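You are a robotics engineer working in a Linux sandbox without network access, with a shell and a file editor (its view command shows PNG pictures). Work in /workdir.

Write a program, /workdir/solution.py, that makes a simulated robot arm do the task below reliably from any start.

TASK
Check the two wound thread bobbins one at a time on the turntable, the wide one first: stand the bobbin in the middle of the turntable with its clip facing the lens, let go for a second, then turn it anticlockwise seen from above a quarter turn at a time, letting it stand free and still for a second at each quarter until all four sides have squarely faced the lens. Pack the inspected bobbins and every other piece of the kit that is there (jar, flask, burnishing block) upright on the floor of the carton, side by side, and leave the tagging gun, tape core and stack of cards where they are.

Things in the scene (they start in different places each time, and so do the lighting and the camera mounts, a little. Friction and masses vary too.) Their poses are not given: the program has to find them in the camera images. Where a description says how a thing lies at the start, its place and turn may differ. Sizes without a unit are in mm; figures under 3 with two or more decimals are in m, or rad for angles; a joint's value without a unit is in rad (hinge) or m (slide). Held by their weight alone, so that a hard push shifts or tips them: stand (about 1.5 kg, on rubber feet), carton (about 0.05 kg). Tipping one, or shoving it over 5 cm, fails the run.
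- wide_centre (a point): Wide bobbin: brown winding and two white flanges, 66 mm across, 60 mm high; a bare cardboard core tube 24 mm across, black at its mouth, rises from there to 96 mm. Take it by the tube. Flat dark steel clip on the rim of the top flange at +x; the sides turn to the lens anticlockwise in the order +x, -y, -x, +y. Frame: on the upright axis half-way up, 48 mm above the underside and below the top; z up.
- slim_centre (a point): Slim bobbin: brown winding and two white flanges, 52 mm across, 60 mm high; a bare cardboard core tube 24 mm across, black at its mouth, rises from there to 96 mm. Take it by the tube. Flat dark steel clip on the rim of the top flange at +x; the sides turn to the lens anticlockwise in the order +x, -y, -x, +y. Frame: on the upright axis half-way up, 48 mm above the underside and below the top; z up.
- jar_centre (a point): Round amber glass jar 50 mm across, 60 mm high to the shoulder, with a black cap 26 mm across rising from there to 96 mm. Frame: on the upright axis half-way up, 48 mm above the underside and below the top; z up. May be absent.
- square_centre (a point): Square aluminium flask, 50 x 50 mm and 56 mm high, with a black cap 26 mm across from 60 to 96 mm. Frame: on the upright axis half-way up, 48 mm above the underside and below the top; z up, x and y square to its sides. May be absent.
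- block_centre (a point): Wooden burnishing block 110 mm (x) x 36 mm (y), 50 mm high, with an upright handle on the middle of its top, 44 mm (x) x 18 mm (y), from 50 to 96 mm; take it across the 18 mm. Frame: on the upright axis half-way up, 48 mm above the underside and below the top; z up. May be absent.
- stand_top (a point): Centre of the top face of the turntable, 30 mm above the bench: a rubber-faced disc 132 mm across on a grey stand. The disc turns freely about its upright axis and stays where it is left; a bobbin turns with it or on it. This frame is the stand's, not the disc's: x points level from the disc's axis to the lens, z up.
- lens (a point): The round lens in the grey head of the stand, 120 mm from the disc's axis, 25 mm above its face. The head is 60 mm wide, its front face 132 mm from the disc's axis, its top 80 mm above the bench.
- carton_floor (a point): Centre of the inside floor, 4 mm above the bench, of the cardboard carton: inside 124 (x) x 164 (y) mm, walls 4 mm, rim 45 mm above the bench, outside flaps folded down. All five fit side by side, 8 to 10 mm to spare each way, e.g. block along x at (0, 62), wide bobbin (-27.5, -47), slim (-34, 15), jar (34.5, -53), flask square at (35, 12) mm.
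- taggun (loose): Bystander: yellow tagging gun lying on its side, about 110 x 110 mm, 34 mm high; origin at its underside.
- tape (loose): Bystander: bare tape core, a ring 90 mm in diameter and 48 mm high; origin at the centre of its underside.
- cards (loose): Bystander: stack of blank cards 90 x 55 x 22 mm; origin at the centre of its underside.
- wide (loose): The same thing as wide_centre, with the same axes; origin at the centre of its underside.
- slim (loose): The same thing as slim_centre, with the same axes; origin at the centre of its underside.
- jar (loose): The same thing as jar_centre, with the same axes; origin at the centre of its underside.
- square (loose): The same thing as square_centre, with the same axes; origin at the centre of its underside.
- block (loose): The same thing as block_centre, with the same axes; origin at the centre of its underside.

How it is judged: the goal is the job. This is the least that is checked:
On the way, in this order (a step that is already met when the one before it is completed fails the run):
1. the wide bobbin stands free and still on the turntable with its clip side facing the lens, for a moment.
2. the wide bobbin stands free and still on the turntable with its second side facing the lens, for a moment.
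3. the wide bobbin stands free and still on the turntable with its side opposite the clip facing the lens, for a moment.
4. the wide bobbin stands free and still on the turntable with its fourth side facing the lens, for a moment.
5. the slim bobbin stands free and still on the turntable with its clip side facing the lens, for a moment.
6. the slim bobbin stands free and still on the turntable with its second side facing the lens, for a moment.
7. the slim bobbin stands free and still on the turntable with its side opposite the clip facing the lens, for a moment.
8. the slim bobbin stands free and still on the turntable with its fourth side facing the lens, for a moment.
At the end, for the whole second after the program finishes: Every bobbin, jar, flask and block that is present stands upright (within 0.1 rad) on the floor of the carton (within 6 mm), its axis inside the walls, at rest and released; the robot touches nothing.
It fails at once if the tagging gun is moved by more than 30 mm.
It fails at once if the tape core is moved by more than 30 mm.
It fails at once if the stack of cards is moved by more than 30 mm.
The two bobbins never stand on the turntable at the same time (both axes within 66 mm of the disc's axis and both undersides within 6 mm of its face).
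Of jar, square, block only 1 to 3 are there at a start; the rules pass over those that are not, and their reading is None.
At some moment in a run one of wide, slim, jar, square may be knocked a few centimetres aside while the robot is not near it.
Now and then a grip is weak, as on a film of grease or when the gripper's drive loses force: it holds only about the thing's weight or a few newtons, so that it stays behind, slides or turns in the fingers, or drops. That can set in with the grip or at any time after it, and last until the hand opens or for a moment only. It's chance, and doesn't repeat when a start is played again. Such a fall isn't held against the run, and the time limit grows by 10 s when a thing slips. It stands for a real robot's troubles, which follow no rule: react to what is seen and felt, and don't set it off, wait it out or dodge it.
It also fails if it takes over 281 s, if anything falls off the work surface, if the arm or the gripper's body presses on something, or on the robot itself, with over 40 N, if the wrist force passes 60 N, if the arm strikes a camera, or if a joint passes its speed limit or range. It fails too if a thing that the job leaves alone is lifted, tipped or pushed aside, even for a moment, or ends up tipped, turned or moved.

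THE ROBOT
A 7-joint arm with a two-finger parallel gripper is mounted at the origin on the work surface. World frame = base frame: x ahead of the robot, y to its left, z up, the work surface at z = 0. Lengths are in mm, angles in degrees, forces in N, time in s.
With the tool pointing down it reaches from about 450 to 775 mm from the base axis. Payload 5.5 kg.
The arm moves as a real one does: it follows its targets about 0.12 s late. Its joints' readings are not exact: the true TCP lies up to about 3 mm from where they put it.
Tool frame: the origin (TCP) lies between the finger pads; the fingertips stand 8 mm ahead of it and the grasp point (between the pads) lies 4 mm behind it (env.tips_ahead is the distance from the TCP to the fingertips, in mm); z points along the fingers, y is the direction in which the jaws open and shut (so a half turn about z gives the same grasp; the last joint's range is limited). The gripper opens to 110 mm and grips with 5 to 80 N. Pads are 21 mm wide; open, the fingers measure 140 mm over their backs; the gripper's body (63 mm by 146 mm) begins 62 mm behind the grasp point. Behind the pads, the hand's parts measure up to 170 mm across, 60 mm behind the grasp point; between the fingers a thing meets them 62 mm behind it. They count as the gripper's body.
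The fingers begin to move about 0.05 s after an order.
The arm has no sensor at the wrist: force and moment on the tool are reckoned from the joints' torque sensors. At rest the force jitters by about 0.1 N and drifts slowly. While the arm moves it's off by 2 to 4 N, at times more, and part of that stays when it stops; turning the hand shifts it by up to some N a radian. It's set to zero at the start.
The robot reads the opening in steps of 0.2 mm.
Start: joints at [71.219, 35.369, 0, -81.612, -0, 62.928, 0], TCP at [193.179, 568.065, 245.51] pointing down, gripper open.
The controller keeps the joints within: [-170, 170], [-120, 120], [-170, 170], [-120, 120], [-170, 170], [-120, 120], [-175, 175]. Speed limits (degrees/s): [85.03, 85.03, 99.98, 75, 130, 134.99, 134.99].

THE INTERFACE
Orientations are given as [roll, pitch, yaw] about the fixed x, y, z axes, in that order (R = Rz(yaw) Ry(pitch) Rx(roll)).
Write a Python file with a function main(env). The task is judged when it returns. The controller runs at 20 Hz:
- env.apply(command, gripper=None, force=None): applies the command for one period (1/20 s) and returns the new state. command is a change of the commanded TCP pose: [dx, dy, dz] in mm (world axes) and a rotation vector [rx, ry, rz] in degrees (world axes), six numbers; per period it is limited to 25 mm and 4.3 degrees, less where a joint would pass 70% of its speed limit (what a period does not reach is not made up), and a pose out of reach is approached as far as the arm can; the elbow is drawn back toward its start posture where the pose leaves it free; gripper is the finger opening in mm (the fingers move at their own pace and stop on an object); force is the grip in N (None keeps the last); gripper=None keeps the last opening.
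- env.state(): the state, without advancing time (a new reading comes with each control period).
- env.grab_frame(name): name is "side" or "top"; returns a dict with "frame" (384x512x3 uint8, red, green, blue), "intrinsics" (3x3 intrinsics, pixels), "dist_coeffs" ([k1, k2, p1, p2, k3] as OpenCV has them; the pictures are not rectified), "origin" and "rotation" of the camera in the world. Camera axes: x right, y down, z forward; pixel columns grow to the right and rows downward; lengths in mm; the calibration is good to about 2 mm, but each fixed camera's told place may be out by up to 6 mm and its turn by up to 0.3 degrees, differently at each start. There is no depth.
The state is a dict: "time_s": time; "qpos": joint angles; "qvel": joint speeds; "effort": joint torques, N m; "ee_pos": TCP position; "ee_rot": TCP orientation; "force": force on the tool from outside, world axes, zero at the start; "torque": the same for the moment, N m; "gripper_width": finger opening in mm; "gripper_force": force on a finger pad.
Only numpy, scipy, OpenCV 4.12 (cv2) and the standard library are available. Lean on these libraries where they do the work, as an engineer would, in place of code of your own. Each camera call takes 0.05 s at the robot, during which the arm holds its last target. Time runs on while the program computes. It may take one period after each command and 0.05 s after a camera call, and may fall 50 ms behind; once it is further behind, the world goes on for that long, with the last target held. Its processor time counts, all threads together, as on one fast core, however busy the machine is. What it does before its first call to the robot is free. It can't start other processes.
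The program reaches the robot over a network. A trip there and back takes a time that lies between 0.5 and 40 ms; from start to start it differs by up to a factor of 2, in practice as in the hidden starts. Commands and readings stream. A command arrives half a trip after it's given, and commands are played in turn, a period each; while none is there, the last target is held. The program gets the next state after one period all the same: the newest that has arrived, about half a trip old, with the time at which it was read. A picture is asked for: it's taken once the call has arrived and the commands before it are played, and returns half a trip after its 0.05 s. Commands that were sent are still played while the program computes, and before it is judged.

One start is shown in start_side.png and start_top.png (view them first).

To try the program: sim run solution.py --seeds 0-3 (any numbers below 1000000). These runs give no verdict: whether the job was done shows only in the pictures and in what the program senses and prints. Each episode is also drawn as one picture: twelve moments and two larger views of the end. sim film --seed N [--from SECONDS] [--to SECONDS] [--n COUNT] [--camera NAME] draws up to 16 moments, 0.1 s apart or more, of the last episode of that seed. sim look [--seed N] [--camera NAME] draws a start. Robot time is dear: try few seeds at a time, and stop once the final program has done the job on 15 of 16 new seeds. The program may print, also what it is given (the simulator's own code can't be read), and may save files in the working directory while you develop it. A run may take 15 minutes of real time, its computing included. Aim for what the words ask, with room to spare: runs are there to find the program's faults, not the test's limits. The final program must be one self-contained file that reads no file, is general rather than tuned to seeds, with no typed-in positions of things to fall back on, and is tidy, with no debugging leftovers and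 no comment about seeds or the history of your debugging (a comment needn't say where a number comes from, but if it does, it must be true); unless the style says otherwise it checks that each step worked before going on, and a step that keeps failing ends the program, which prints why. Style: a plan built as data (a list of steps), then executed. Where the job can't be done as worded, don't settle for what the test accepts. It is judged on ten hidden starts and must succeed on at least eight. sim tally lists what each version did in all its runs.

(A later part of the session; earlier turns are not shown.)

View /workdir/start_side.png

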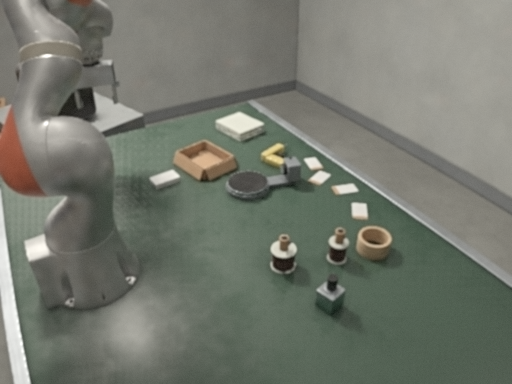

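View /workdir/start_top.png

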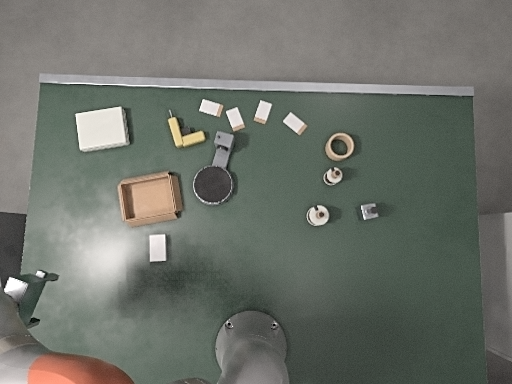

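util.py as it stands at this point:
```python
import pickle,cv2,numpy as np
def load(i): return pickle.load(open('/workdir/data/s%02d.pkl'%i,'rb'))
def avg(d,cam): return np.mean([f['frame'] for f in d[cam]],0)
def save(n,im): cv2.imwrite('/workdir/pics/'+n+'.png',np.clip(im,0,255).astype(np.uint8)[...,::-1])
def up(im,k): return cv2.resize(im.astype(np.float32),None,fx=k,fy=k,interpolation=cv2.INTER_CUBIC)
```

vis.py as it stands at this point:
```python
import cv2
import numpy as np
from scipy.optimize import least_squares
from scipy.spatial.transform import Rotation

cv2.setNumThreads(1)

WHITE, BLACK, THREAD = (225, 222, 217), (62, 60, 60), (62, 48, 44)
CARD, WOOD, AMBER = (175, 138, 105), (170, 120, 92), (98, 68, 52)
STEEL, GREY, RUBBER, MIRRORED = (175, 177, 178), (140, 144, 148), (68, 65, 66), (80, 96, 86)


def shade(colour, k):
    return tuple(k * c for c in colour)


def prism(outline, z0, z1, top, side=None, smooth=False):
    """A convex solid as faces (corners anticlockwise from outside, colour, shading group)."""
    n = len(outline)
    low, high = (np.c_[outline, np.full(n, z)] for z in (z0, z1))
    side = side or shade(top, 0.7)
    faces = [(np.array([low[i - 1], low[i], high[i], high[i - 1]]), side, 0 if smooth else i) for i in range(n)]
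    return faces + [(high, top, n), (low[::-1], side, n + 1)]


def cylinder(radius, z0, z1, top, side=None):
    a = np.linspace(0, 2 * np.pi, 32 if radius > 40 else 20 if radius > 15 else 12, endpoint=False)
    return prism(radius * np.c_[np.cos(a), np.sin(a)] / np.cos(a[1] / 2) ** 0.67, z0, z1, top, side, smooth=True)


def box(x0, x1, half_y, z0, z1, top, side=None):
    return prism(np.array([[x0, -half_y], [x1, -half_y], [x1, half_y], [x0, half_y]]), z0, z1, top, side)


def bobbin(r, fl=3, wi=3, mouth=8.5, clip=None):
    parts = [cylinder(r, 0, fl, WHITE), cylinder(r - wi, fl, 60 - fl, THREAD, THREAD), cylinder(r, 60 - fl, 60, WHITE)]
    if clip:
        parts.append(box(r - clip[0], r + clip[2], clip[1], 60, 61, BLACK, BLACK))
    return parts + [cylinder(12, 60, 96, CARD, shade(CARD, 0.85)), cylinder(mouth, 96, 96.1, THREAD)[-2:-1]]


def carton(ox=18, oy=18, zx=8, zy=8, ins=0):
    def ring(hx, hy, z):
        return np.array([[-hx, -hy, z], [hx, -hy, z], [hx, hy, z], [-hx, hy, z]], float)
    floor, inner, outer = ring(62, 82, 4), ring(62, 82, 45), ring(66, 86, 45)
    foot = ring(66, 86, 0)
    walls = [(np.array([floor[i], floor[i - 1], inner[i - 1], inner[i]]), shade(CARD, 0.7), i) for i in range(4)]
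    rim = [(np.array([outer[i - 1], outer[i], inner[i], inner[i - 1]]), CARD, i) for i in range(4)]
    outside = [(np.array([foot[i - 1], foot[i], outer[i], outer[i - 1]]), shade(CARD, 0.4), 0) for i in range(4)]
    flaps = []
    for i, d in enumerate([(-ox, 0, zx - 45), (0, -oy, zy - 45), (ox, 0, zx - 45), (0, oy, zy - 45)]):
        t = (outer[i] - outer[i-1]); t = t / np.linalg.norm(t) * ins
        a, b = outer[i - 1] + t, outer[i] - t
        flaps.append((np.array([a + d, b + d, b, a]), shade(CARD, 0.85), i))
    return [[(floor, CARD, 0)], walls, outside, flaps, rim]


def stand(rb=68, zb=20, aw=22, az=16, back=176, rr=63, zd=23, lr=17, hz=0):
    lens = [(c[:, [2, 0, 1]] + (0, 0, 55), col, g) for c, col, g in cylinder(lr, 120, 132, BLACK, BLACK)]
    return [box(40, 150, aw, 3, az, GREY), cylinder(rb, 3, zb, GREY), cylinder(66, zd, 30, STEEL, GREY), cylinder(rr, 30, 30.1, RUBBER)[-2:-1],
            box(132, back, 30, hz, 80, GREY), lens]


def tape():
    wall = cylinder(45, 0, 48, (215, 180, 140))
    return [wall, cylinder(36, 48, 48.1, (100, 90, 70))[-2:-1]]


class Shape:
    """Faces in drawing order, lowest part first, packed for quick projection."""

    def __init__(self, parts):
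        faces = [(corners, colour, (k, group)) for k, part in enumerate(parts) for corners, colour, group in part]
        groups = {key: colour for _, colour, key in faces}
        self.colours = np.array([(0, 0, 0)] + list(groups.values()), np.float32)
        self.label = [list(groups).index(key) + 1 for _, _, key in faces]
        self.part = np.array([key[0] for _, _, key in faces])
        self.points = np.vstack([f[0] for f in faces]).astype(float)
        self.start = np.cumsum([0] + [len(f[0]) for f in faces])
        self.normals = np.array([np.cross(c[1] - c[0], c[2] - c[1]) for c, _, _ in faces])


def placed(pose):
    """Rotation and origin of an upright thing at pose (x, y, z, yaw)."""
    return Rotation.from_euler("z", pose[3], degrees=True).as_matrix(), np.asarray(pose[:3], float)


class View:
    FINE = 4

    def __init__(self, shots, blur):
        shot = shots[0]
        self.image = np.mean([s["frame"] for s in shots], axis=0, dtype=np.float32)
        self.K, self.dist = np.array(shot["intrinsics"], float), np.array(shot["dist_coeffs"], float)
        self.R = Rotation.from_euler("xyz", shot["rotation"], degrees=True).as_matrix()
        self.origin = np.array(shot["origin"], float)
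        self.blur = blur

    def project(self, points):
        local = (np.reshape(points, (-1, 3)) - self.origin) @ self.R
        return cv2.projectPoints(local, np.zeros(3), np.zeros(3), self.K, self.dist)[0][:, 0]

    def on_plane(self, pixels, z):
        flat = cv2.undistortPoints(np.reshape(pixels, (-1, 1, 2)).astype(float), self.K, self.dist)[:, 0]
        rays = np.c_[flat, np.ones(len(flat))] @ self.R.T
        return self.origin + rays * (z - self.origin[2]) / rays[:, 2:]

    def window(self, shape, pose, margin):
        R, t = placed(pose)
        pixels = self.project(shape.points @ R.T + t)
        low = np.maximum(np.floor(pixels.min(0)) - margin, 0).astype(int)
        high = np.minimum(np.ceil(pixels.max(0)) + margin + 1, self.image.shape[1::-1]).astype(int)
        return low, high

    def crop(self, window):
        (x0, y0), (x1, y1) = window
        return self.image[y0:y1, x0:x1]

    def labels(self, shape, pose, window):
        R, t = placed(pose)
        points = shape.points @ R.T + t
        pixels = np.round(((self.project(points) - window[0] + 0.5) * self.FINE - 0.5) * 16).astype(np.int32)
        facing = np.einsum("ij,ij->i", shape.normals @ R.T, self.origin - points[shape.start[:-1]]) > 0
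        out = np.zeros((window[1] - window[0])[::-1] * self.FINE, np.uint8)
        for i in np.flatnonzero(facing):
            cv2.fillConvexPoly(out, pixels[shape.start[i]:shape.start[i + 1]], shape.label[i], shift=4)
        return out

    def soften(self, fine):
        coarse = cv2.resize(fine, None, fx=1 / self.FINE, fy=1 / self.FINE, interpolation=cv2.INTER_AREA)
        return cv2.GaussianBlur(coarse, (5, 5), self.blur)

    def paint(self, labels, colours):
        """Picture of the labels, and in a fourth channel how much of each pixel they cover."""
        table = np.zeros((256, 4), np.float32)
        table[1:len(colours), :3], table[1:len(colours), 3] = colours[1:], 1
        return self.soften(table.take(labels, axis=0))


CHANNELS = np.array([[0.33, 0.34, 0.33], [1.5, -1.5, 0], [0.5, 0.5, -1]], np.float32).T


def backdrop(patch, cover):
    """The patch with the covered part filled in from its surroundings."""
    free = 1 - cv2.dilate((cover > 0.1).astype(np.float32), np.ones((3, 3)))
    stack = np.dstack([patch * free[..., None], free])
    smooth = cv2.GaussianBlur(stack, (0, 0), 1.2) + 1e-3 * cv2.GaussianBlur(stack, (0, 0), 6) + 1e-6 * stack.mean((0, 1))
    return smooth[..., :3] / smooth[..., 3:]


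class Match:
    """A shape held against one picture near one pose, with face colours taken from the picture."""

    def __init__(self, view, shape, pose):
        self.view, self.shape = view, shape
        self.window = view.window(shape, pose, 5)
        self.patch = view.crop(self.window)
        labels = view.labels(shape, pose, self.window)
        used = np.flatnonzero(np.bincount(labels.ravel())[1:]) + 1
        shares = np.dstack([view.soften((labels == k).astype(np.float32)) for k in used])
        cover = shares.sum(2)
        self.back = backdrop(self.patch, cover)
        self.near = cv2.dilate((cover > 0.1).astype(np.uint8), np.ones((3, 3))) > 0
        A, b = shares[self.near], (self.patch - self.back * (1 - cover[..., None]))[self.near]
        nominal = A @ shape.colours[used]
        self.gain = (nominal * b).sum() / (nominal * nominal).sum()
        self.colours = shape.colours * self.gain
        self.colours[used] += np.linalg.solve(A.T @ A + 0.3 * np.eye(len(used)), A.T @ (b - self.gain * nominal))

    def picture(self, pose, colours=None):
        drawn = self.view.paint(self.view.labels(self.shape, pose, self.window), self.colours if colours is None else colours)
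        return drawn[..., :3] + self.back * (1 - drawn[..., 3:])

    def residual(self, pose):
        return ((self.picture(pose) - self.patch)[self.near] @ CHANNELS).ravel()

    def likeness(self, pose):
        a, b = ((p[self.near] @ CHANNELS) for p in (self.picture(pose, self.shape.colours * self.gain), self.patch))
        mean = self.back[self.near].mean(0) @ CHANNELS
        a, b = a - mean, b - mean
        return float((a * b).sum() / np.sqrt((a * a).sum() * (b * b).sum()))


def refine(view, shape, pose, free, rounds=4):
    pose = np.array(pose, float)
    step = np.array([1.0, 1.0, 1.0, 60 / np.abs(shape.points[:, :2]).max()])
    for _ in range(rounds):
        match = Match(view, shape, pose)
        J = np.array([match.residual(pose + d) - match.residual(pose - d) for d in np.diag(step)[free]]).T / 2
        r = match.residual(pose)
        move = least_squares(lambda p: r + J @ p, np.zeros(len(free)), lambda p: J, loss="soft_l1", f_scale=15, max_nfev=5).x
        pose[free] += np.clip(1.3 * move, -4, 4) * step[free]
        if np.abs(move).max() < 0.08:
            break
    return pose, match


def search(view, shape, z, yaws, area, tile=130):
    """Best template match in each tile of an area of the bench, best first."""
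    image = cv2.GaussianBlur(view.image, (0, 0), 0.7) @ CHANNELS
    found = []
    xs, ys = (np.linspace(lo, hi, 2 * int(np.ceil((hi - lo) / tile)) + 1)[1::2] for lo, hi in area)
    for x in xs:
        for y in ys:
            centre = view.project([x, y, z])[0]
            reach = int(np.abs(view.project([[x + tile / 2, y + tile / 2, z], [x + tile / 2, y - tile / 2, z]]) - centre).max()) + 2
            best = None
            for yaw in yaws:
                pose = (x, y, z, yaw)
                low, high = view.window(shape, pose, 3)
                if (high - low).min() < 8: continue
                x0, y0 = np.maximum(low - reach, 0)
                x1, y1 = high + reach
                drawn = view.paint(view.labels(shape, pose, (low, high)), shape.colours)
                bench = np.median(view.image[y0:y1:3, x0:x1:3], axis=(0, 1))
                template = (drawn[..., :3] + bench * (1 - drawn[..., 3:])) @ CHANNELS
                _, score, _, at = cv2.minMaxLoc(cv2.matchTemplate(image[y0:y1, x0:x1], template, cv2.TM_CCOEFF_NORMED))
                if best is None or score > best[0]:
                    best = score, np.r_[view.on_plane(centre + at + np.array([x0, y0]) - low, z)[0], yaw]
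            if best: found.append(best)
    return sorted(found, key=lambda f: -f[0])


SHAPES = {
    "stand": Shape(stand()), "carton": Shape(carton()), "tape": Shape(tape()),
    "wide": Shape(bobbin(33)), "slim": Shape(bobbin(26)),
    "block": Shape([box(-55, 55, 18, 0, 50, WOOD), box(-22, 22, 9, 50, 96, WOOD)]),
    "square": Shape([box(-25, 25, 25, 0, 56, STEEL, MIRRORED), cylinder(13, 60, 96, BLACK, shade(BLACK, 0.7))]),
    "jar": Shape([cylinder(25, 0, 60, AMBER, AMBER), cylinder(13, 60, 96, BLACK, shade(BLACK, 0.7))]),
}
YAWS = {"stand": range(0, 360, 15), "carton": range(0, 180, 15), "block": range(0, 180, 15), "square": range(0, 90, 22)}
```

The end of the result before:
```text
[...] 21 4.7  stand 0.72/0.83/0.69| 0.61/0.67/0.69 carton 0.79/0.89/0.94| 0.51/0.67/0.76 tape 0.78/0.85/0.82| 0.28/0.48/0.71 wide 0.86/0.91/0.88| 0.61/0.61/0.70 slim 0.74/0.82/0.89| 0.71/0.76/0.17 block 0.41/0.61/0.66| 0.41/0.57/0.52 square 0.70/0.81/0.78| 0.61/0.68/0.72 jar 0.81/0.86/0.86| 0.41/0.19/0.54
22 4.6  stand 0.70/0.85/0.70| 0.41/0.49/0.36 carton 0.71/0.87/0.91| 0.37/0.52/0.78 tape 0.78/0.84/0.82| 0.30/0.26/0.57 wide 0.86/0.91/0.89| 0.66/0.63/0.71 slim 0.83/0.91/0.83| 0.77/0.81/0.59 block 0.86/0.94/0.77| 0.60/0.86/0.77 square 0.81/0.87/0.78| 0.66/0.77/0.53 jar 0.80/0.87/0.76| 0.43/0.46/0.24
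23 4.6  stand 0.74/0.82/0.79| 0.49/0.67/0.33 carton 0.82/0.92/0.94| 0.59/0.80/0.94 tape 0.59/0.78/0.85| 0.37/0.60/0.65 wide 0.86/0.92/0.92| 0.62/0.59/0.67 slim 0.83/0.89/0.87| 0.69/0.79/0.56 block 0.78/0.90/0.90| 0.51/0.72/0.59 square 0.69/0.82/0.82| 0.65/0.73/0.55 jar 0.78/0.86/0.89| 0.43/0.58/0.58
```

```bash
cd /workdir; cat > t2.py <<'E'
from util import *; from vis import *
res=pickle.load(open('res.pkl','rb'))
np.set_printoptions(precision=1,suppress=True,linewidth=200)
for i in range(24):
    print(i,*[ '%s %s d%s'%(n,res[i][n][0][1][[0,1,3]],(res[i][n][0][3]-res[i][n][0][1])[[0,1,3]]) for n in ('stand','carton','wide','slim')])
rows=[]
for i in (0,7,11,22):
  d=load(i)
  for v,k in ((View(d['top'],.5),1),(View(d['side'],.9),3)):
    r1=[];r2=[]
    for n,sh in SHAPES.items():
        if n=='tape':continue
        p=res[i][n][0][k]; m=Match(v,sh,p); im=v.image.copy(); (x0,y0),(x1,y1)=m.window; im[y0:y1,x0:x1]=m.picture(p)
        h=45 if n in('stand','carton') else 22
        c=((m.window[0]+m.window[1])/2).astype(int)
        for r,q in ((r1,v.image),(r2,im)): r.append(cv2.resize(cv2.getRectSubPix(q,(2*h,2*h),tuple(map(float,c))),(260,260),interpolation=cv2.INTER_CUBIC))
    rows+= [np.hstack(r1),np.hstack(r2)]
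save('z',np.vstack(rows[:8])); save('z2',np.vstack(rows[8:]))
E
python3 t2.py
```

View /workdir/pics/z.png

```text
0 stand [569.    3.7 326.6] d[-10.6  -6.7  -0.8] carton [541.  259.    6.6] d[-9.  -7.9 -1.4] wide [ 636. -283.    0.] d[-8.3 -2.5  0. ] slim [ 417.7 -126.5    0. ] d[-7.3 -3.4  0. ]
1 stand [587.8 -10.3 180.2] d[  1.8 -14.3  -5.6] carton [586.9 205.8  -2.9] d[  0.9 -20.   -0.2] wide [ 615.1 -301.4    0. ] d[  2.2 -15.3   0. ] slim [ 484.7 -312.8    0. ] d[  2.7 -15.2   0. ]
2 stand [428.9  80.4 331.8] d[-1.1  7.3 -0.5] carton [439.5 398.8 167.4] d[-3.2  0.2 -0.6] wide [ 675.7 -249.9    0. ] d[-0.1  9.   0. ] slim [ 557.5 -408.4    0. ] d[0.6 8.  0. ]
3 stand [428.  -38.    5.6] d[-2.3 -1.4  0.2] carton [397.1 362.7 170.3] d[ -6.  -17.8   0.5] wide [ 463.6 -417.7    0. ] d[-1.   4.2  0. ] slim [ 629.5 -107.5    0. ] d[-2.9 -0.3  0. ]
4 stand [543.1  18.9 330.4] d[-0.   0.9 -1.3] carton [547.1 232.3 169.7] d[-1.9 -0.2  1.2] wide [ 609.8 -193.     0. ] d[ 1.  -0.5  0. ] slim [ 476.7 -409.4    0. ] d[ 2.7 -1.4  0. ]
5 stand [597.8  19.  121. ] d[-1.7 -5.   3.2] carton [391.8 252.6 166.4] d[-1.8  3.9 -0.2] wide [ 459.1 -162.7    0. ] d[3.1 3.8 0. ] slim [ 651.2 -101.9    0. ] d[4.4 5.3 0. ]
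6 stand [526.2  29.9 351. ] d[ 6.   8.7 -0.8] carton [455.5 277.2 174.2] d[5.6 7.1 0.6] wide [ 532.1 -235.3    0. ] d[3.3 2.  0. ] slim [ 585.2 -326.8    0. ] d[5.9 8.9 0. ]
7 stand [538.6 -10.1 341.2] d[-4.7  3.9  1. ] carton [511.9 343.8   9.7] d[-4.4  6.1  1.4] wide [ 537.8 -281.7    0. ] d[-1.9  7.8  0. ] slim [ 658.5 -277.7    0. ] d[-2.1  7.2  0. ]
8 stand [521.5 -26.   19.7] d[-4.9 -6.1 -1.3] carton [461.6 171.2 175.3] d[-3.3 -9.5  0.8] wide [ 500.7 -333.     0. ] d[-1.8 -3.6  0. ] slim [ 570.1 -230.8    0. ] d[-3.4 -5.2  0. ]
9 stand [574.4  79.9  18.8] d[-15.7  -1.2  -1.3] carton [407.9 373.5  11.8] d[-14.4   1.   -0.5] wide [ 482.5 -285.5    0. ] d[-11.7   1.5   0. ] slim [588.7 -88.2   0. ] d[-13.5   2.3   0. ]
10 stand [558.8  91.3 335.9] d[-1.5 10.  -0.9] carton [392.3 341.6  10.1] d[-1.7 12.3 -1.2] wide [417.2 -98.9   0. ] d[ 0.5 10.4  0. ] slim [ 526.6 -267.7    0. ] d[1.4 9.2 0. ]
11 stand [411.   56.  327.4] d[10.6  8.  -0.3] carton [446.4 259.7 169.3] d[ 9.6  7.5 -0.2] wide [ 505.6 -319.2    0. ] d[10.5  5.7  0. ] slim [ 448.2 -452.3    0. ] d[10.1  4.4  0. ]
12 stand [478.8 160.2 335.4] d[-8.7  3.2  4.9] carton [576.1 384.3 168.9] d[-12.1   2.1   1.7] wide [705.9 -76.3   0. ] d[-5.3  5.9  0. ] slim [ 453.5 -226.6    0. ] d[-3.8  3.7  0. ]
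13 stand [566.3   7.  343.4] d[-10.1  -4.6   0.2] carton [434.2 383.1 165.7] d[-9.  -6.7 -0.6] wide [ 540.3 -349.5    0. ] d[-7.4 -0.1  0. ] slim [ 674.2 -181.3    0. ] d[-8.7 -0.7  0. ]
14 stand [607.4 -57.  287. ] d[ -3.6 -13.5  -1. ] carton [423.3 322.8   7.7] d[ -8.9 -11.2   1.8] wide [ 498.1 -231.9    0. ] d[-1.  -5.4  0. ] slim [ 505.4 -342.3    0. ] d[-0.8 -4.3  0. ]
15 stand [501.1 -19.3 328.7] d[-5.1 -7.  -1.3] carton [451.8 258.6  -4.4] d[-5.2 -7.2  2.2] wide [ 657.6 -260.2    0. ] d[-3.8 -3.2  0. ] slim [ 438.9 -343.5    0. ] d[-3.3 -1.8  0. ]
16 stand [460.6 111.7 349. ] d[4.4 3.6 1.6] carton [500.5 318.3  10.2] d[3.5 5.4 0.9] wide [ 456.9 -385.1    0. ] d[7.1 5.4 0. ] slim [ 525.  -324.9    0. ] d[2.5 0.5 0. ]
17 stand [532.3  50.8 351. ] d[ 3.4 -3.3 -1.1] carton [456.  311.9   6.9] d[-5.  -6.6 -4.3] wide [ 418.9 -409.7    0. ] d[ 5.6 -5.1  0. ] slim [ 605.7 -302.2    0. ] d[ 6.4 -4.4  0. ]
18 stand [517.2  93.6 330.4] d[ 2.5  9.1 -0.1] carton [408.  325.1   1.9] d[ 0.7 13.8 -0. ] wide [ 663.5 -105.8    0. ] d[2.4 7.9 0. ] slim [ 496.  -248.5    0. ] d[0.9 5.9 0. ]
19 stand [473.6  34.6 329.1] d[-1.  -1.8  0.3] carton [563.  320.7   1.8] d[-0.7 -0.6  0.2] wide [ 433.1 -330.5    0. ] d[-0.9 -2.6  0. ] slim [ 473.8 -186.6    0. ] d[-0.3 -1.1  0. ]
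20 stand [502.3  94.8   1.2] d[-1.6 -1.1  0.1] carton [371.6 272.5  14.1] d[-0.3 -3.6 -0.3] wide [ 477.1 -346.3    0. ] d[0.1 3.8 0. ] slim [ 533.5 -121.1    0. ] d[-0.9  1.4  0. ]
21 stand [461.3 -35.8 331.8] d[-11.1  -8.   -3.2] carton [540.5 377.5 168.8] d[-12.6 -18.    0.6] wide [ 435.4 -437.7    0. ] d[-10.   -8.6   0. ] slim [ 692.6 -172.1    0. ] d[-13.6 -11.4   0. ]
22 stand [426.2  81.7  10.4] d[-0.   4.7 -0.4] carton [537.2 354.1   9.6] d[-1.4  4.6  1.1] wide [ 686.6 -210.7    0. ] d[-0.   4.5  0. ] slim [ 341.9 -265.7    0. ] d[1.2 4.3 0. ]
23 stand [489.8 146.6 332.9] d[-12.2  -3.2  -1. ] carton [571.9 374.4 171.7] d[-15.5  -1.9   2.1] wide [ 513.3 -281.     0. ] d[-7.   1.9  0. ] slim [ 412.2 -290.7    0. ] d[-6.1  0.8  0. ]
```

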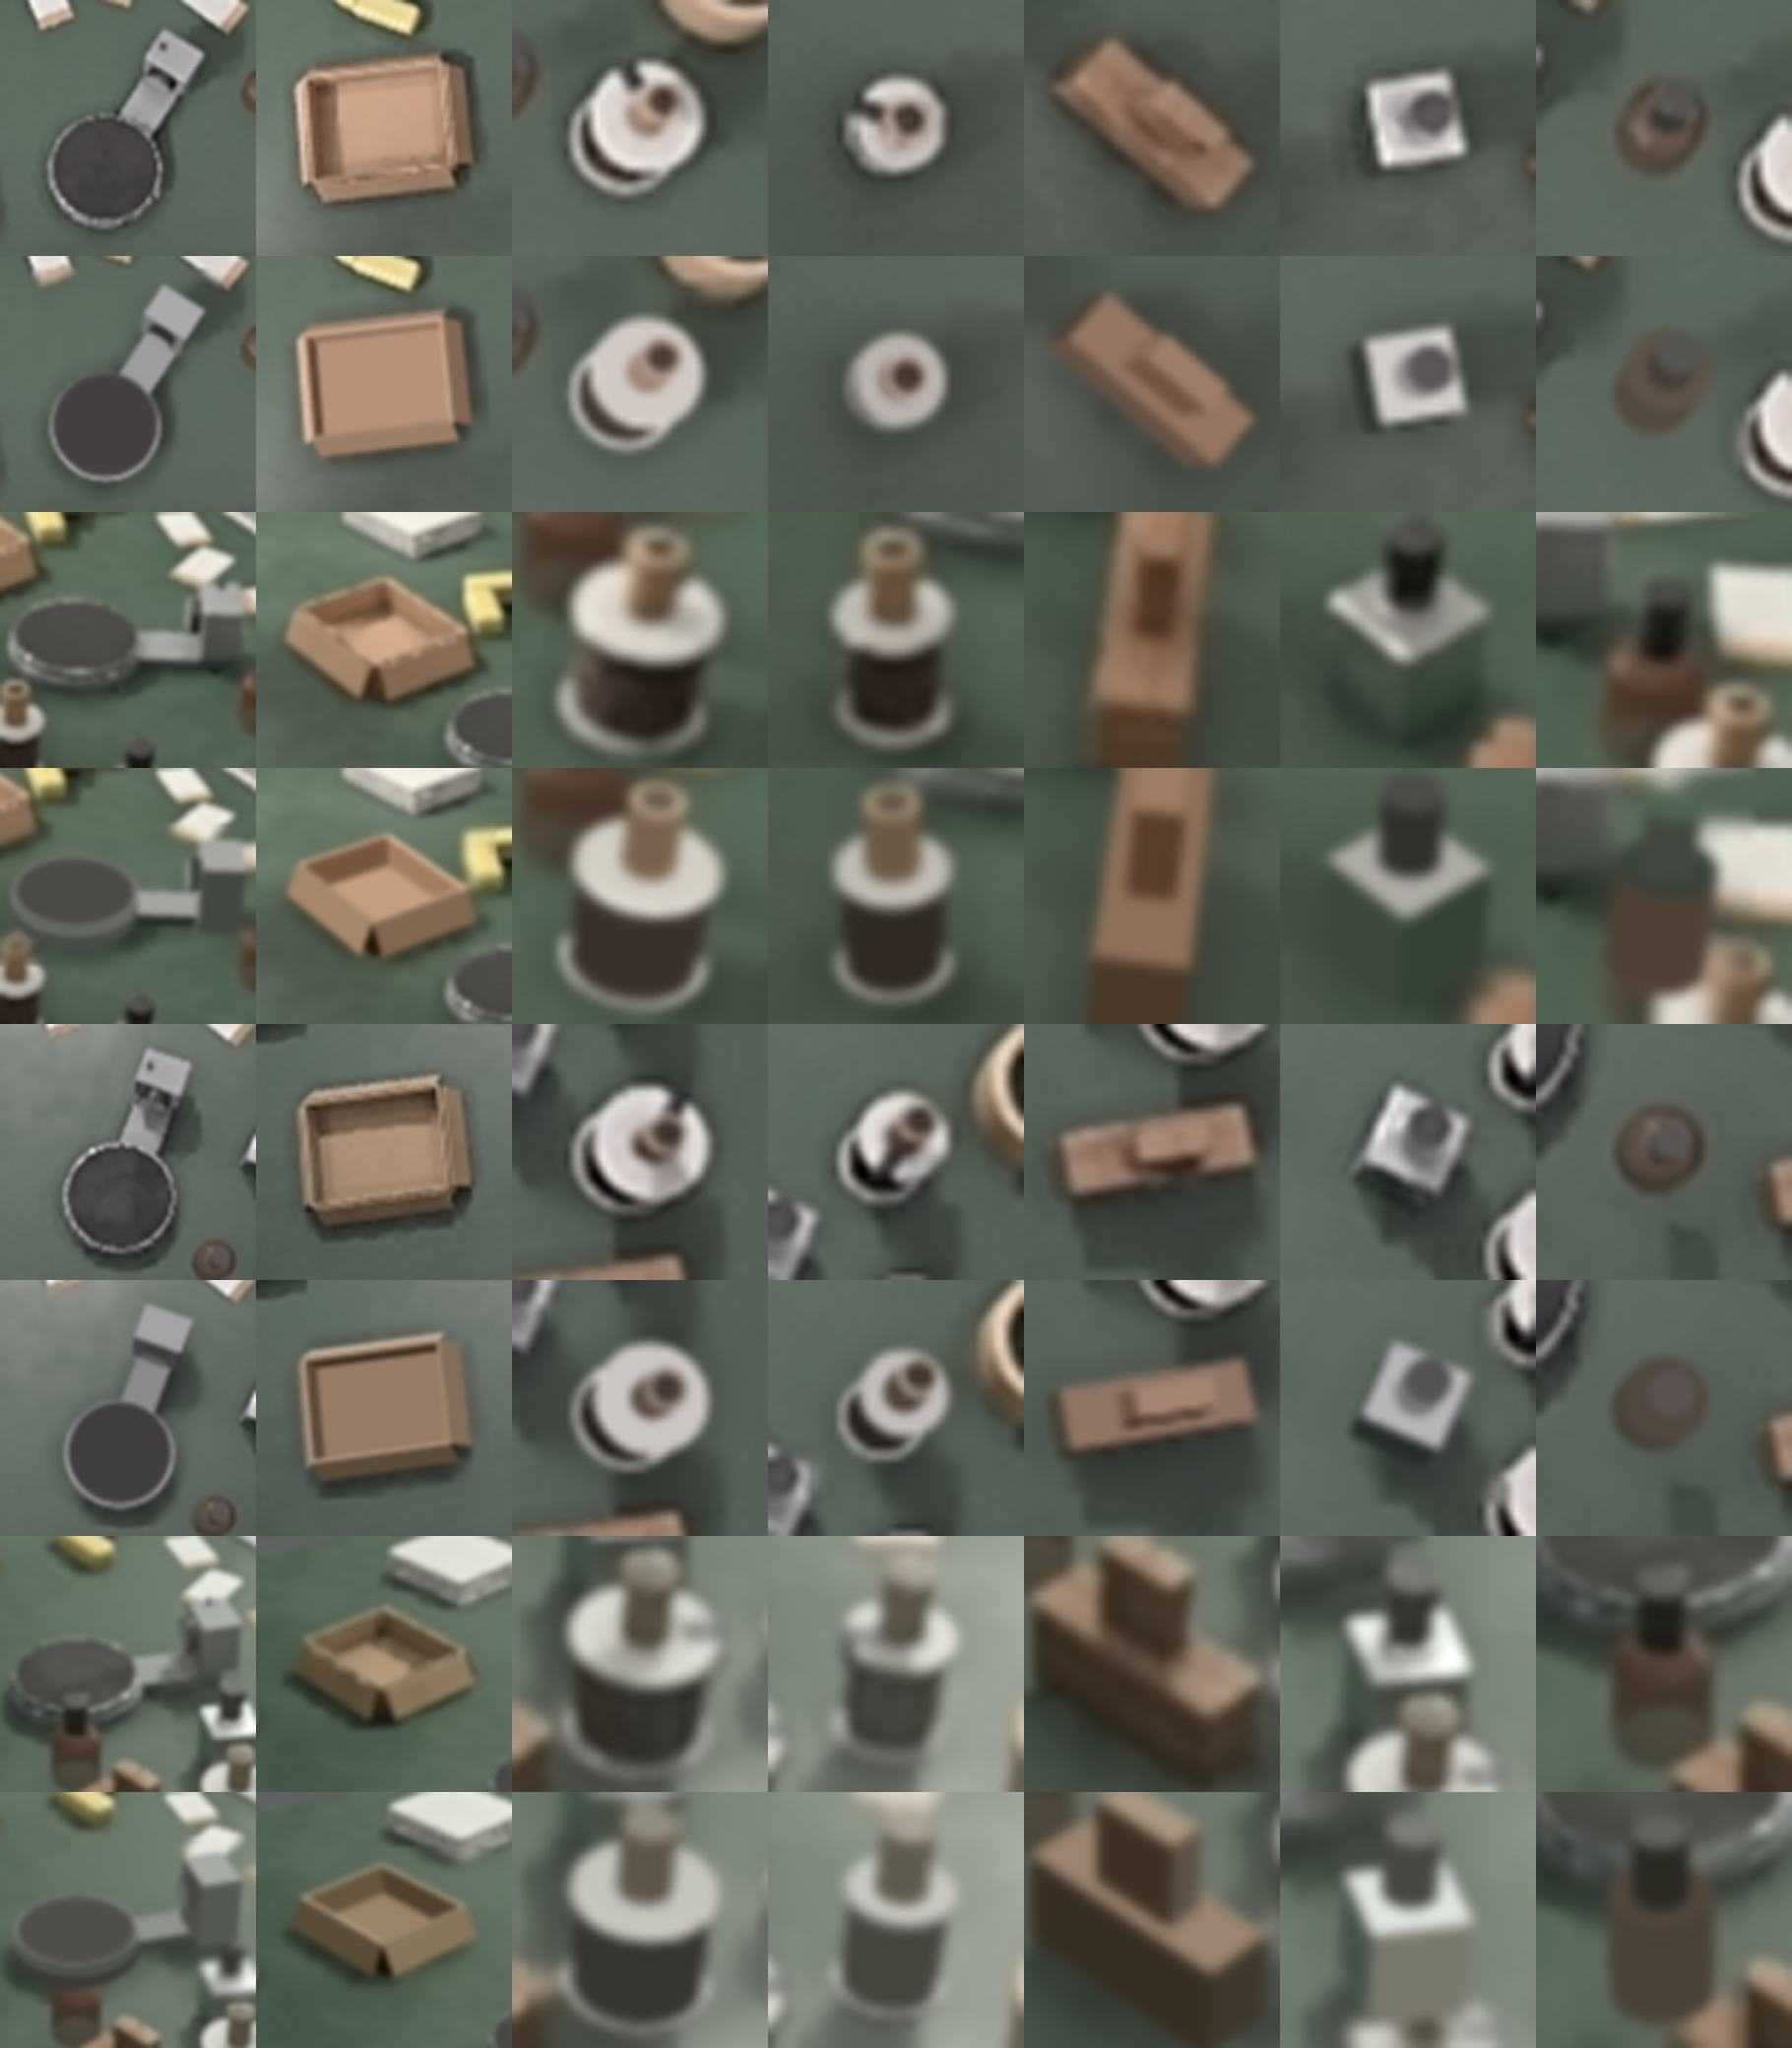

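```bash
cd /workdir; python3 - <<'E'
import re
s=open('vis.py').read()
s=s.replace("""        return cv2.GaussianBlur(coarse, (5, 5), self.blur)""","""        return cv2.sepFilter2D(coarse, -1, self.blur, self.blur)""")
s=s.replace("self.blur = blur","self.blur = np.r_[blur[::-1], 1 - 2 * sum(blur), blur].astype(np.float32)")
open('vis.py','w').write(s)
E
cat > t3.py <<'E'
from util import *; import vis; from vis import *
from scipy.optimize import minimize
res=pickle.load(open('res.pkl','rb'))
np.set_printoptions(precision=3,suppress=True,linewidth=200)
D={i:load(i) for i in range(24)}
def clipang(v,r,p):
    sh=Shape(bobbin(r,clip=(14,4,0))); m=Match(v,SHAPES['wide' if r==33 else 'slim'],p)
    return
def cost(v,sh,p):
    m=Match(v,sh,p); r=m.residual(p); return (np.sqrt(1+(r/15)**2)-1).sum()
for cam,k,b0 in (('top',1,[.1,0]),('side',3,[.22,.03])):
    def f(b):
        return sum(cost(View(D[i][cam],list(b)),SHAPES[n],res[i][n][0][k]) for i in (0,2,4,8,10,13,17,20) for n in ('wide','slim'))
    r=minimize(f,b0,method='Nelder-Mead',options=dict(maxfev=50,initial_simplex=np.array(b0)+[[0,0],[.05,0],[0,-.05]])); print(cam,r.x,r.fun,f(b0))
E
OMP_NUM_THREADS=1 OPENBLAS_NUM_THREADS=1 python3 t3.py
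```

```bash
cd /workdir; cat > probe2.py <<'E'
import numpy as np, pickle
from scipy.spatial.transform import Rotation as Ro
def main(env):
    s=env.state(); P=s['ee_pos'].copy(); R=Ro.from_euler('xyz',s['ee_rot'],degrees=True)
    log=[];shots=[]
    def go(p,rpy,T,g=None):
        nonlocal P,R
        R1=Ro.from_euler('xyz',rpy,degrees=True); dr=(R1*R.inv()).as_rotvec(degrees=True); dp=np.array(p)-P
        n=int(T*20); u=np.linspace(0,1,n+1); u=np.diff(3*u*u-2*u**3)
        for k in list(u)+[0]*10:
            s=env.apply(np.r_[dp*k,dr*k],g); log.append(s)
        P=np.array(p,float);R=R1
        print(s['time_s'],np.round(s['ee_pos']-P,2),np.round(s['ee_rot'],2),np.round(s['qpos'],1),np.round(s['force'],2),s['gripper_width'])
        shots.append((s,env.grab_frame('top'),env.grab_frame('side')))
    go([520,250,200],[180,0,-150],2.5)
    go([560,0,160],[180,0,-180],2.5,50)
    go([560,0,160],[180,0,-90],2,0)
    go([450,-400,160],[180,0,-180],3,110)
    go([330,-230,160],[180,0,-180],2,40)
    go([760,-150,130],[180,0,-180],3,40)
    pickle.dump((log,shots),open('data/m.pkl','wb'))
E
sim run probe2.py --seeds 0; python3 - <<'E'
from util import *
log,sh=pickle.load(open('data/m.pkl','rb'))
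save('z',np.vstack([np.hstack([sh[i][c]['frame'] for i in r for c in (1,2)]) for r in ((0,1),(2,3),(4,5))]))
print([ (round(s['time_s'],2),s['gripper_width']) for s in log[58:90]])
print(np.round([s['force'] for s in log[::6]],1).T)
E
```

View /workdir/pics/z.png

```text
top [ 0.164 -0.096] 5304.32861328125 5643.774
side [0.273 0.046] 6232.53369140625 6523.151
```

```text
seed 0: ran (20.22 s)
  peaks (forces smoothed over 0.04 s; joint_speed as a share of its limit): {'wrist_N': 0.96, 'joint_speed': 0.57}
  printed:
    2.9917 [ 0.   -0.01 -0.  ] [-180.   -0. -150.] [ 31.1  36.1  -7.9 -88.3   5.6  56.   -8.4] [ 4.16 -2.08 -0.94] 110.594
    6.15 [ 0.01 -0.01  0.  ] [-180.   -0.  180.] [  5.3  37.5  -7.4 -92.9   5.9  49.9  -4.4] [ 5.66 -5.21 -0.94] 50.094
    8.8083 [-0. -0. -0.] [-180.   -0.  -90.] [ -7.4  37.7  10.4 -92.9  -8.3  50.1 -83.8] [-3.53  0.45  0.47] 0.484
    12.4667 [ 0.   -0.01 -0.  ] [-180.   -0. -180.] [-35.6  42.2  -9.2 -84.6   7.6  53.9 -46.9] [ 5.59 -5.06 -1.04] 110.11
    15.1167 [ 1.11 -0.78  0.3 ] [ 1.7998e+02 -3.0000e-02 -1.8000e+02] [ -30.4   21.9   -5.2 -119.9    3.1   38.3  -37.7] [ 5.51 -6.21 -1.69] 39.93
    18.7667 [ 0.93 -0.65  0.21] [ 1.7997e+02 -4.0000e-02 -1.8000e+02] [-10.9  68.5  -1.  -37.2   1.   74.4 -11.5] [ 4.73 -7.17 -0.35] 39.93
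seed 0 drawn, picture: /workdir/pics/film_27_0.png
1 run
[(2.94, 110.594), (2.99, 110.594), (3.2, 110.594), (3.25, 107.44800000000001), (3.3, 93.41199999999999), (3.35, 75.02000000000001), (3.4, 59.048), (3.45, 53.24), (3.5, 51.062000000000005), (3.55, 50.336), (3.6, 50.094), (3.65, 50.094), (3.7, 50.094), (3.75, 50.094), (3.8, 50.094), (3.85, 50.094), (3.9, 50.094), (3.95, 50.094), (4.0, 50.094), (4.05, 50.094), (4.1, 50.094), (4.15, 50.094), (4.2, 50.094), (4.25, 50.094), (4.3, 50.094), (4.35, 50.094), (4.4, 50.094), (4.45, 50.094), (4.5, 50.094), (4.55, 50.094), (4.6, 50.094), (4.65, 50.094)]
[[ 0.2 -2.3 -0.4  0.4  0.5  1.5  1.9  3.9  3.9  4.2  4.2  2.6  3.6  4.1
   4.   4.8  4.1  6.1  4.5  5.4  5.6  5.2  3.7  3.9  1.9  0.5 -1.8 -3.6
  -3.5 -3.2 -1.8 -0.1  1.6  1.8  2.4  4.1  5.3  4.6  6.8  5.6  5.5  6.3
   5.1  5.2  4.2  5.5  5.5  4.7  5.5  3.5  3.5  3.5  4.   4.2  4.3  4.1
   4.3  5.6  4.3  5. ]
 [-0.1 -0.2  0.8 -0.5  0.1 -1.2 -1.1 -1.2 -2.1 -2.2 -2.2 -0.2 -2.4 -2.6
  -3.2 -3.1 -4.6 -4.1 -5.2 -5.1 -5.2 -3.6 -3.7 -1.2  1.1  0.5  1.1  0.5
   0.7  0.9  0.8  1.8  1.5 -0.  -1.3 -2.7 -4.2 -4.5 -5.  -5.2 -5.3 -7.6
  -7.7 -7.1 -4.8 -6.1 -6.4 -5.3 -6.1 -6.9 -5.8 -5.7 -5.5 -5.3 -5.2 -6.1
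  -6.2 -5.4 -6.4 -7.4]
 [-0.  -0.8  0.4 -0.2 -0.3 -0.9 -0.8 -1.9 -0.7 -1.  -0.9  0.1 -0.2 -0.7
  -1.3  0.5 -1.2 -1.5 -0.6 -0.8 -1.  -0.3 -0.4 -1.4  0.1  0.4 -0.7  0.5
   0.4  0.4 -1.3  0.4 -1.2 -0.3  1.6 -0.8 -1.2 -0.  -0.6 -1.2 -1.1  0.1
  -1.4 -0.5  0.3  0.5 -0.4 -1.7 -1.7 -1.1 -1.  -0.4 -1.6 -2.   0.1 -0.7
  -1.5 -0.5 -1.4 -0.2]]
```

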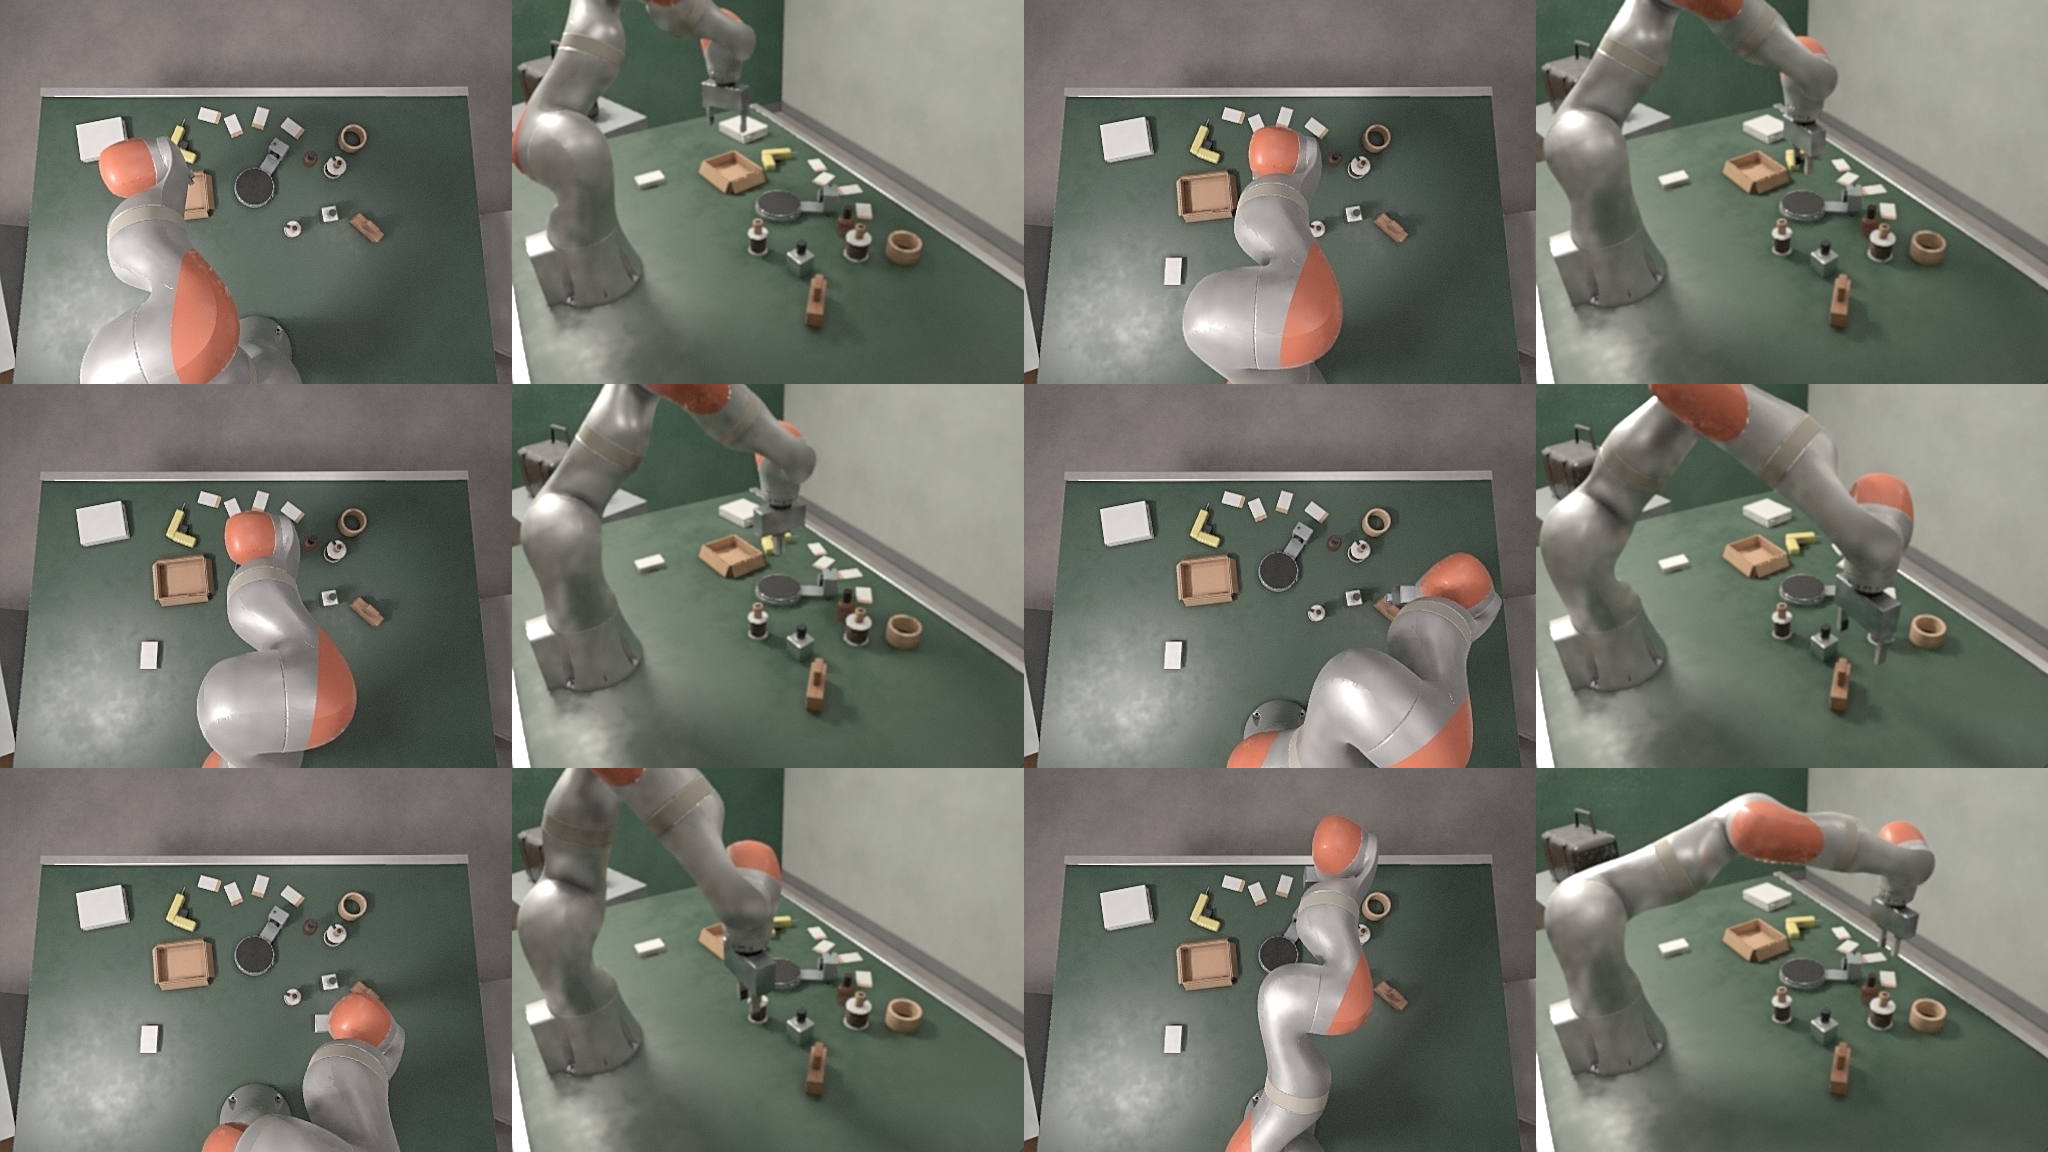

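```bash
cd /workdir; cat > t4.py <<'E'
from util import *; import vis; from vis import *; import sys
res=pickle.load(open('res.pkl','rb'))
np.set_printoptions(precision=2,suppress=True,linewidth=200)
which=sys.argv[1]
def jar(r=25,z=60,r2=20,z2=64,rc=13,zc=66):
    return [cylinder(r, 0, z, AMBER, AMBER), cylinder(rc, z, 96, BLACK, shade(BLACK, 0.7))]
def bob(R):
    def f(r,fl,wi,mouth,cl,cw,co): return bobbin(r,fl,wi,mouth,(cl,cw,co))
    return f
F={'carton':(carton,dict(ox=18,oy=18,zx=8,zy=8,ins=0)),'stand':(stand,dict(rb=68, zb=20, aw=22, az=16, back=176, rr=63, zd=23, lr=17, hz=4)),
 'wide':(bob(33),dict(r=33,fl=3,wi=3,mouth=8.5,cl=14,cw=4,co=0)),'slim':(bob(26),dict(r=26,fl=3,wi=3,mouth=8.5,cl=12,cw=4,co=0)),'jar':(jar,dict(r=25,z=60,rc=13))}
fn,par=F[which]
seeds=[0,2,4,8,9,10,11,13,17,18,20,22,23] if which!='jar' else [1,2,4,8,11,12,13,16,18,20,21,22]
obs=[]
for i in seeds:
    d=load(i); o=[[View(d['top'],[.164,-.096]),res[i][which][0][1].copy()],[View(d['side'],[.27,.046]),res[i][which][0][3].copy()]]
    if which in('wide','slim'):
        sh=Shape(fn(**par)); ms=[Match(v,SHAPES[which],p) for v,p in o]; best=[]
        for a in range(0,360,4):
            c=0
            for (v,p),m in zip(o,ms):
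                m.shape=sh; col=Match(v,sh,np.r_[p[:3],a]); c+=(col.residual(np.r_[p[:3],a])**2).sum()
            best.append(c)
        for q in o:q[1][3]=4*np.argmin(best)
    obs+=o
def cost(par):
    sh=Shape(fn(**par)); c=0
    for v,p in obs:
        m=Match(v,sh,p); 
        key=id(v)
        r=((m.picture(p)-m.patch)[m.near]@CHANNELS); c+=(np.sqrt(1+(r/15)**2)-1).mean()
    return c
for st in (2,2,1,1,1,.5,.5):
    sh=Shape(fn(**par))
    for o in obs:o[1]=refine(o[0],sh,o[1],[0,1,3] if which!='jar' else [0,1],5)[0]
    c0=cost(par)
    for k in par:
        for s in (st,-st):
            q=dict(par);q[k]+=s;c=cost(q)
            if c<c0: par,c0=q,c;break
    print(which,round(c0,3),par,flush=True)
print(np.array([(obs[2*k+1][1]-obs[2*k][1])[[0,1,3]] for k in range(len(seeds))]).T)
E
export OMP_NUM_THREADS=1 OPENBLAS_NUM_THREADS=1; for w in carton stand wide slim jar; do python3 t4.py $w > t4_$w.txt 2>&1 & done; wait; cat t4_*.txt
```

```text
carton 3.882 {'ox': 20, 'oy': 18, 'zx': 10, 'zy': 10, 'ins': 2}
carton 3.748 {'ox': 20, 'oy': 18, 'zx': 12, 'zy': 12, 'ins': 4}
carton 3.691 {'ox': 20, 'oy': 19, 'zx': 13, 'zy': 13, 'ins': 4}
carton 3.683 {'ox': 20, 'oy': 19, 'zx': 13, 'zy': 13, 'ins': 4}
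carton 3.685 {'ox': 20, 'oy': 19, 'zx': 13, 'zy': 13, 'ins': 4}
carton 3.676 {'ox': 20.5, 'oy': 19, 'zx': 13, 'zy': 13, 'ins': 4}
carton 3.667 {'ox': 20.5, 'oy': 19, 'zx': 13.5, 'zy': 13, 'ins': 4}
[[-10.05  -3.89  -3.87  -5.99 -14.36  -2.31   7.72  -8.83  -0.09  -1.51  -2.34  -1.6  -15.92]
 [-11.4    0.83  -5.9  -13.53  -3.34   8.94   2.71  -4.01  -9.67  10.92  -8.13   3.12  -6.  ]
 [ -0.94  -1.16   0.51  -0.55  -0.52   0.12  -0.09  -1.3   -1.35   0.07   0.12   0.65   1.39]]
jar 2.18 {'r': 23, 'z': 58, 'rc': 13}
jar 2.085 {'r': 23, 'z': 58, 'rc': 11}
jar 2.021 {'r': 23, 'z': 57, 'rc': 11}
jar 2.007 {'r': 24, 'z': 56, 'rc': 11}
jar 1.97 {'r': 24, 'z': 55, 'rc': 11}
jar 1.964 {'r': 24, 'z': 54.5, 'rc': 11}
jar 1.97 {'r': 24, 'z': 54.0, 'rc': 11}
[[  4.51   0.43   4.34   7.72   9.94  -2.13  -6.7    7.19 -14.27   1.47 -11.16   0.48]
 [-14.15   6.1    0.5    5.32   5.51   4.93  -1.19   7.45  -0.5    3.46 -10.12   2.33]
 [  0.     0.     0.     0.     0.     0.     0.     0.     0.     0.     0.     0.  ]]
slim 3.884 {'r': 26, 'fl': 5, 'wi': 5, 'mouth': 8.5, 'cl': 14, 'cw': 4, 'co': 2}
slim 3.833 {'r': 26, 'fl': 5, 'wi': 5, 'mouth': 8.5, 'cl': 16, 'cw': 4, 'co': 4}
slim 3.798 {'r': 26, 'fl': 5, 'wi': 5, 'mouth': 8.5, 'cl': 17, 'cw': 5, 'co': 4}
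slim 3.796 {'r': 26, 'fl': 5, 'wi': 5, 'mouth': 8.5, 'cl': 17, 'cw': 5, 'co': 5}
slim 3.806 {'r': 26, 'fl': 5, 'wi': 5, 'mouth': 8.5, 'cl': 16, 'cw': 5, 'co': 5}
slim 3.767 {'r': 26, 'fl': 4.5, 'wi': 4.5, 'mouth': 8.0, 'cl': 16, 'cw': 4.5, 'co': 5}
slim 3.784 {'r': 26, 'fl': 5.0, 'wi': 4.5, 'mouth': 8.0, 'cl': 16.5, 'cw': 4.5, 'co': 4.5}
[[ -7.21   0.12   2.42  -3.26 -13.66   1.23  10.25  -8.6    5.86   1.37  -1.05   0.62  -6.31]
 [ -3.54   7.31  -1.43  -4.98   1.48   8.74   4.69  -0.8   -4.95   6.23   1.08   3.14   0.88]
 [ -4.8   -0.55   2.64   2.82   2.43  -5.79  -1.52  -0.79  -2.53   4.14  -1.     3.81  -1.37]]
stand 2.042 {'rb': 70, 'zb': 18, 'aw': 24, 'az': 18, 'back': 176, 'rr': 65, 'zd': 21, 'lr': 19, 'hz': 6}
stand 2.008 {'rb': 70, 'zb': 16, 'aw': 24, 'az': 18, 'back': 176, 'rr': 65, 'zd': 23, 'lr': 19, 'hz': 8}
stand 2.002 {'rb': 70, 'zb': 15, 'aw': 24, 'az': 18, 'back': 176, 'rr': 65, 'zd': 22, 'lr': 19, 'hz': 9}
stand 1.986 {'rb': 70, 'zb': 15, 'aw': 24, 'az': 18, 'back': 176, 'rr': 65, 'zd': 21, 'lr': 19, 'hz': 10}
stand 1.986 {'rb': 70, 'zb': 15, 'aw': 24, 'az': 18, 'back': 176, 'rr': 65, 'zd': 22, 'lr': 19, 'hz': 11}
stand 1.966 {'rb': 70.5, 'zb': 14.5, 'aw': 24.5, 'az': 18, 'back': 176, 'rr': 65, 'zd': 22.5, 'lr': 19, 'hz': 11.5}
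stand 1.959 {'rb': 70.5, 'zb': 14.5, 'aw': 24.5, 'az': 18, 'back': 175.5, 'rr': 64.5, 'zd': 23.0, 'lr': 19, 'hz': 12.0}
[[-11.72  -1.01  -0.57  -5.25 -15.97  -2.52  10.96 -11.64   1.64   0.41  -2.6   -0.92 -13.57]
 [ -7.4    7.23  -0.86  -7.08  -1.43   7.96   8.98  -6.95  -8.84   6.05  -1.23   3.46  -4.46]
 [ -0.23  -1.03   0.11  -1.32  -0.53   0.29  -2.02   1.09   0.81   0.94  -0.55  -0.04   0.05]]
wide 3.78 {'r': 33, 'fl': 5, 'wi': 5, 'mouth': 8.5, 'cl': 16, 'cw': 4, 'co': 2}
wide 3.719 {'r': 33, 'fl': 5, 'wi': 5, 'mouth': 8.5, 'cl': 16, 'cw': 4, 'co': 4}
wide 3.642 {'r': 33, 'fl': 4, 'wi': 5, 'mouth': 8.5, 'cl': 16, 'cw': 5, 'co': 5}
wide 3.64 {'r': 33, 'fl': 4, 'wi': 5, 'mouth': 8.5, 'cl': 16, 'cw': 5, 'co': 6}
wide 3.622 {'r': 33, 'fl': 4, 'wi': 5, 'mouth': 8.5, 'cl': 16, 'cw': 5, 'co': 7}
wide 3.621 {'r': 33, 'fl': 4.5, 'wi': 5, 'mouth': 8.0, 'cl': 15.5, 'cw': 5, 'co': 6.5}
wide 3.643 {'r': 33, 'fl': 4.0, 'wi': 5, 'mouth': 8.0, 'cl': 16.0, 'cw': 5, 'co': 7.0}
[[ -8.53  -0.32   1.12  -2.21 -11.72   0.04  10.63  -7.45   5.16   3.45   0.35  -0.46  -6.99]
 [ -2.6    8.15  -0.4   -4.24   0.77   9.3    5.74  -0.67  -5.94   8.9    3.73   3.61   1.22]
 [  0.12  -1.14  -0.26  -1.09 -15.4    3.65   0.15  -5.33  -0.75  -0.8   -0.22  17.7    0.03]]
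```

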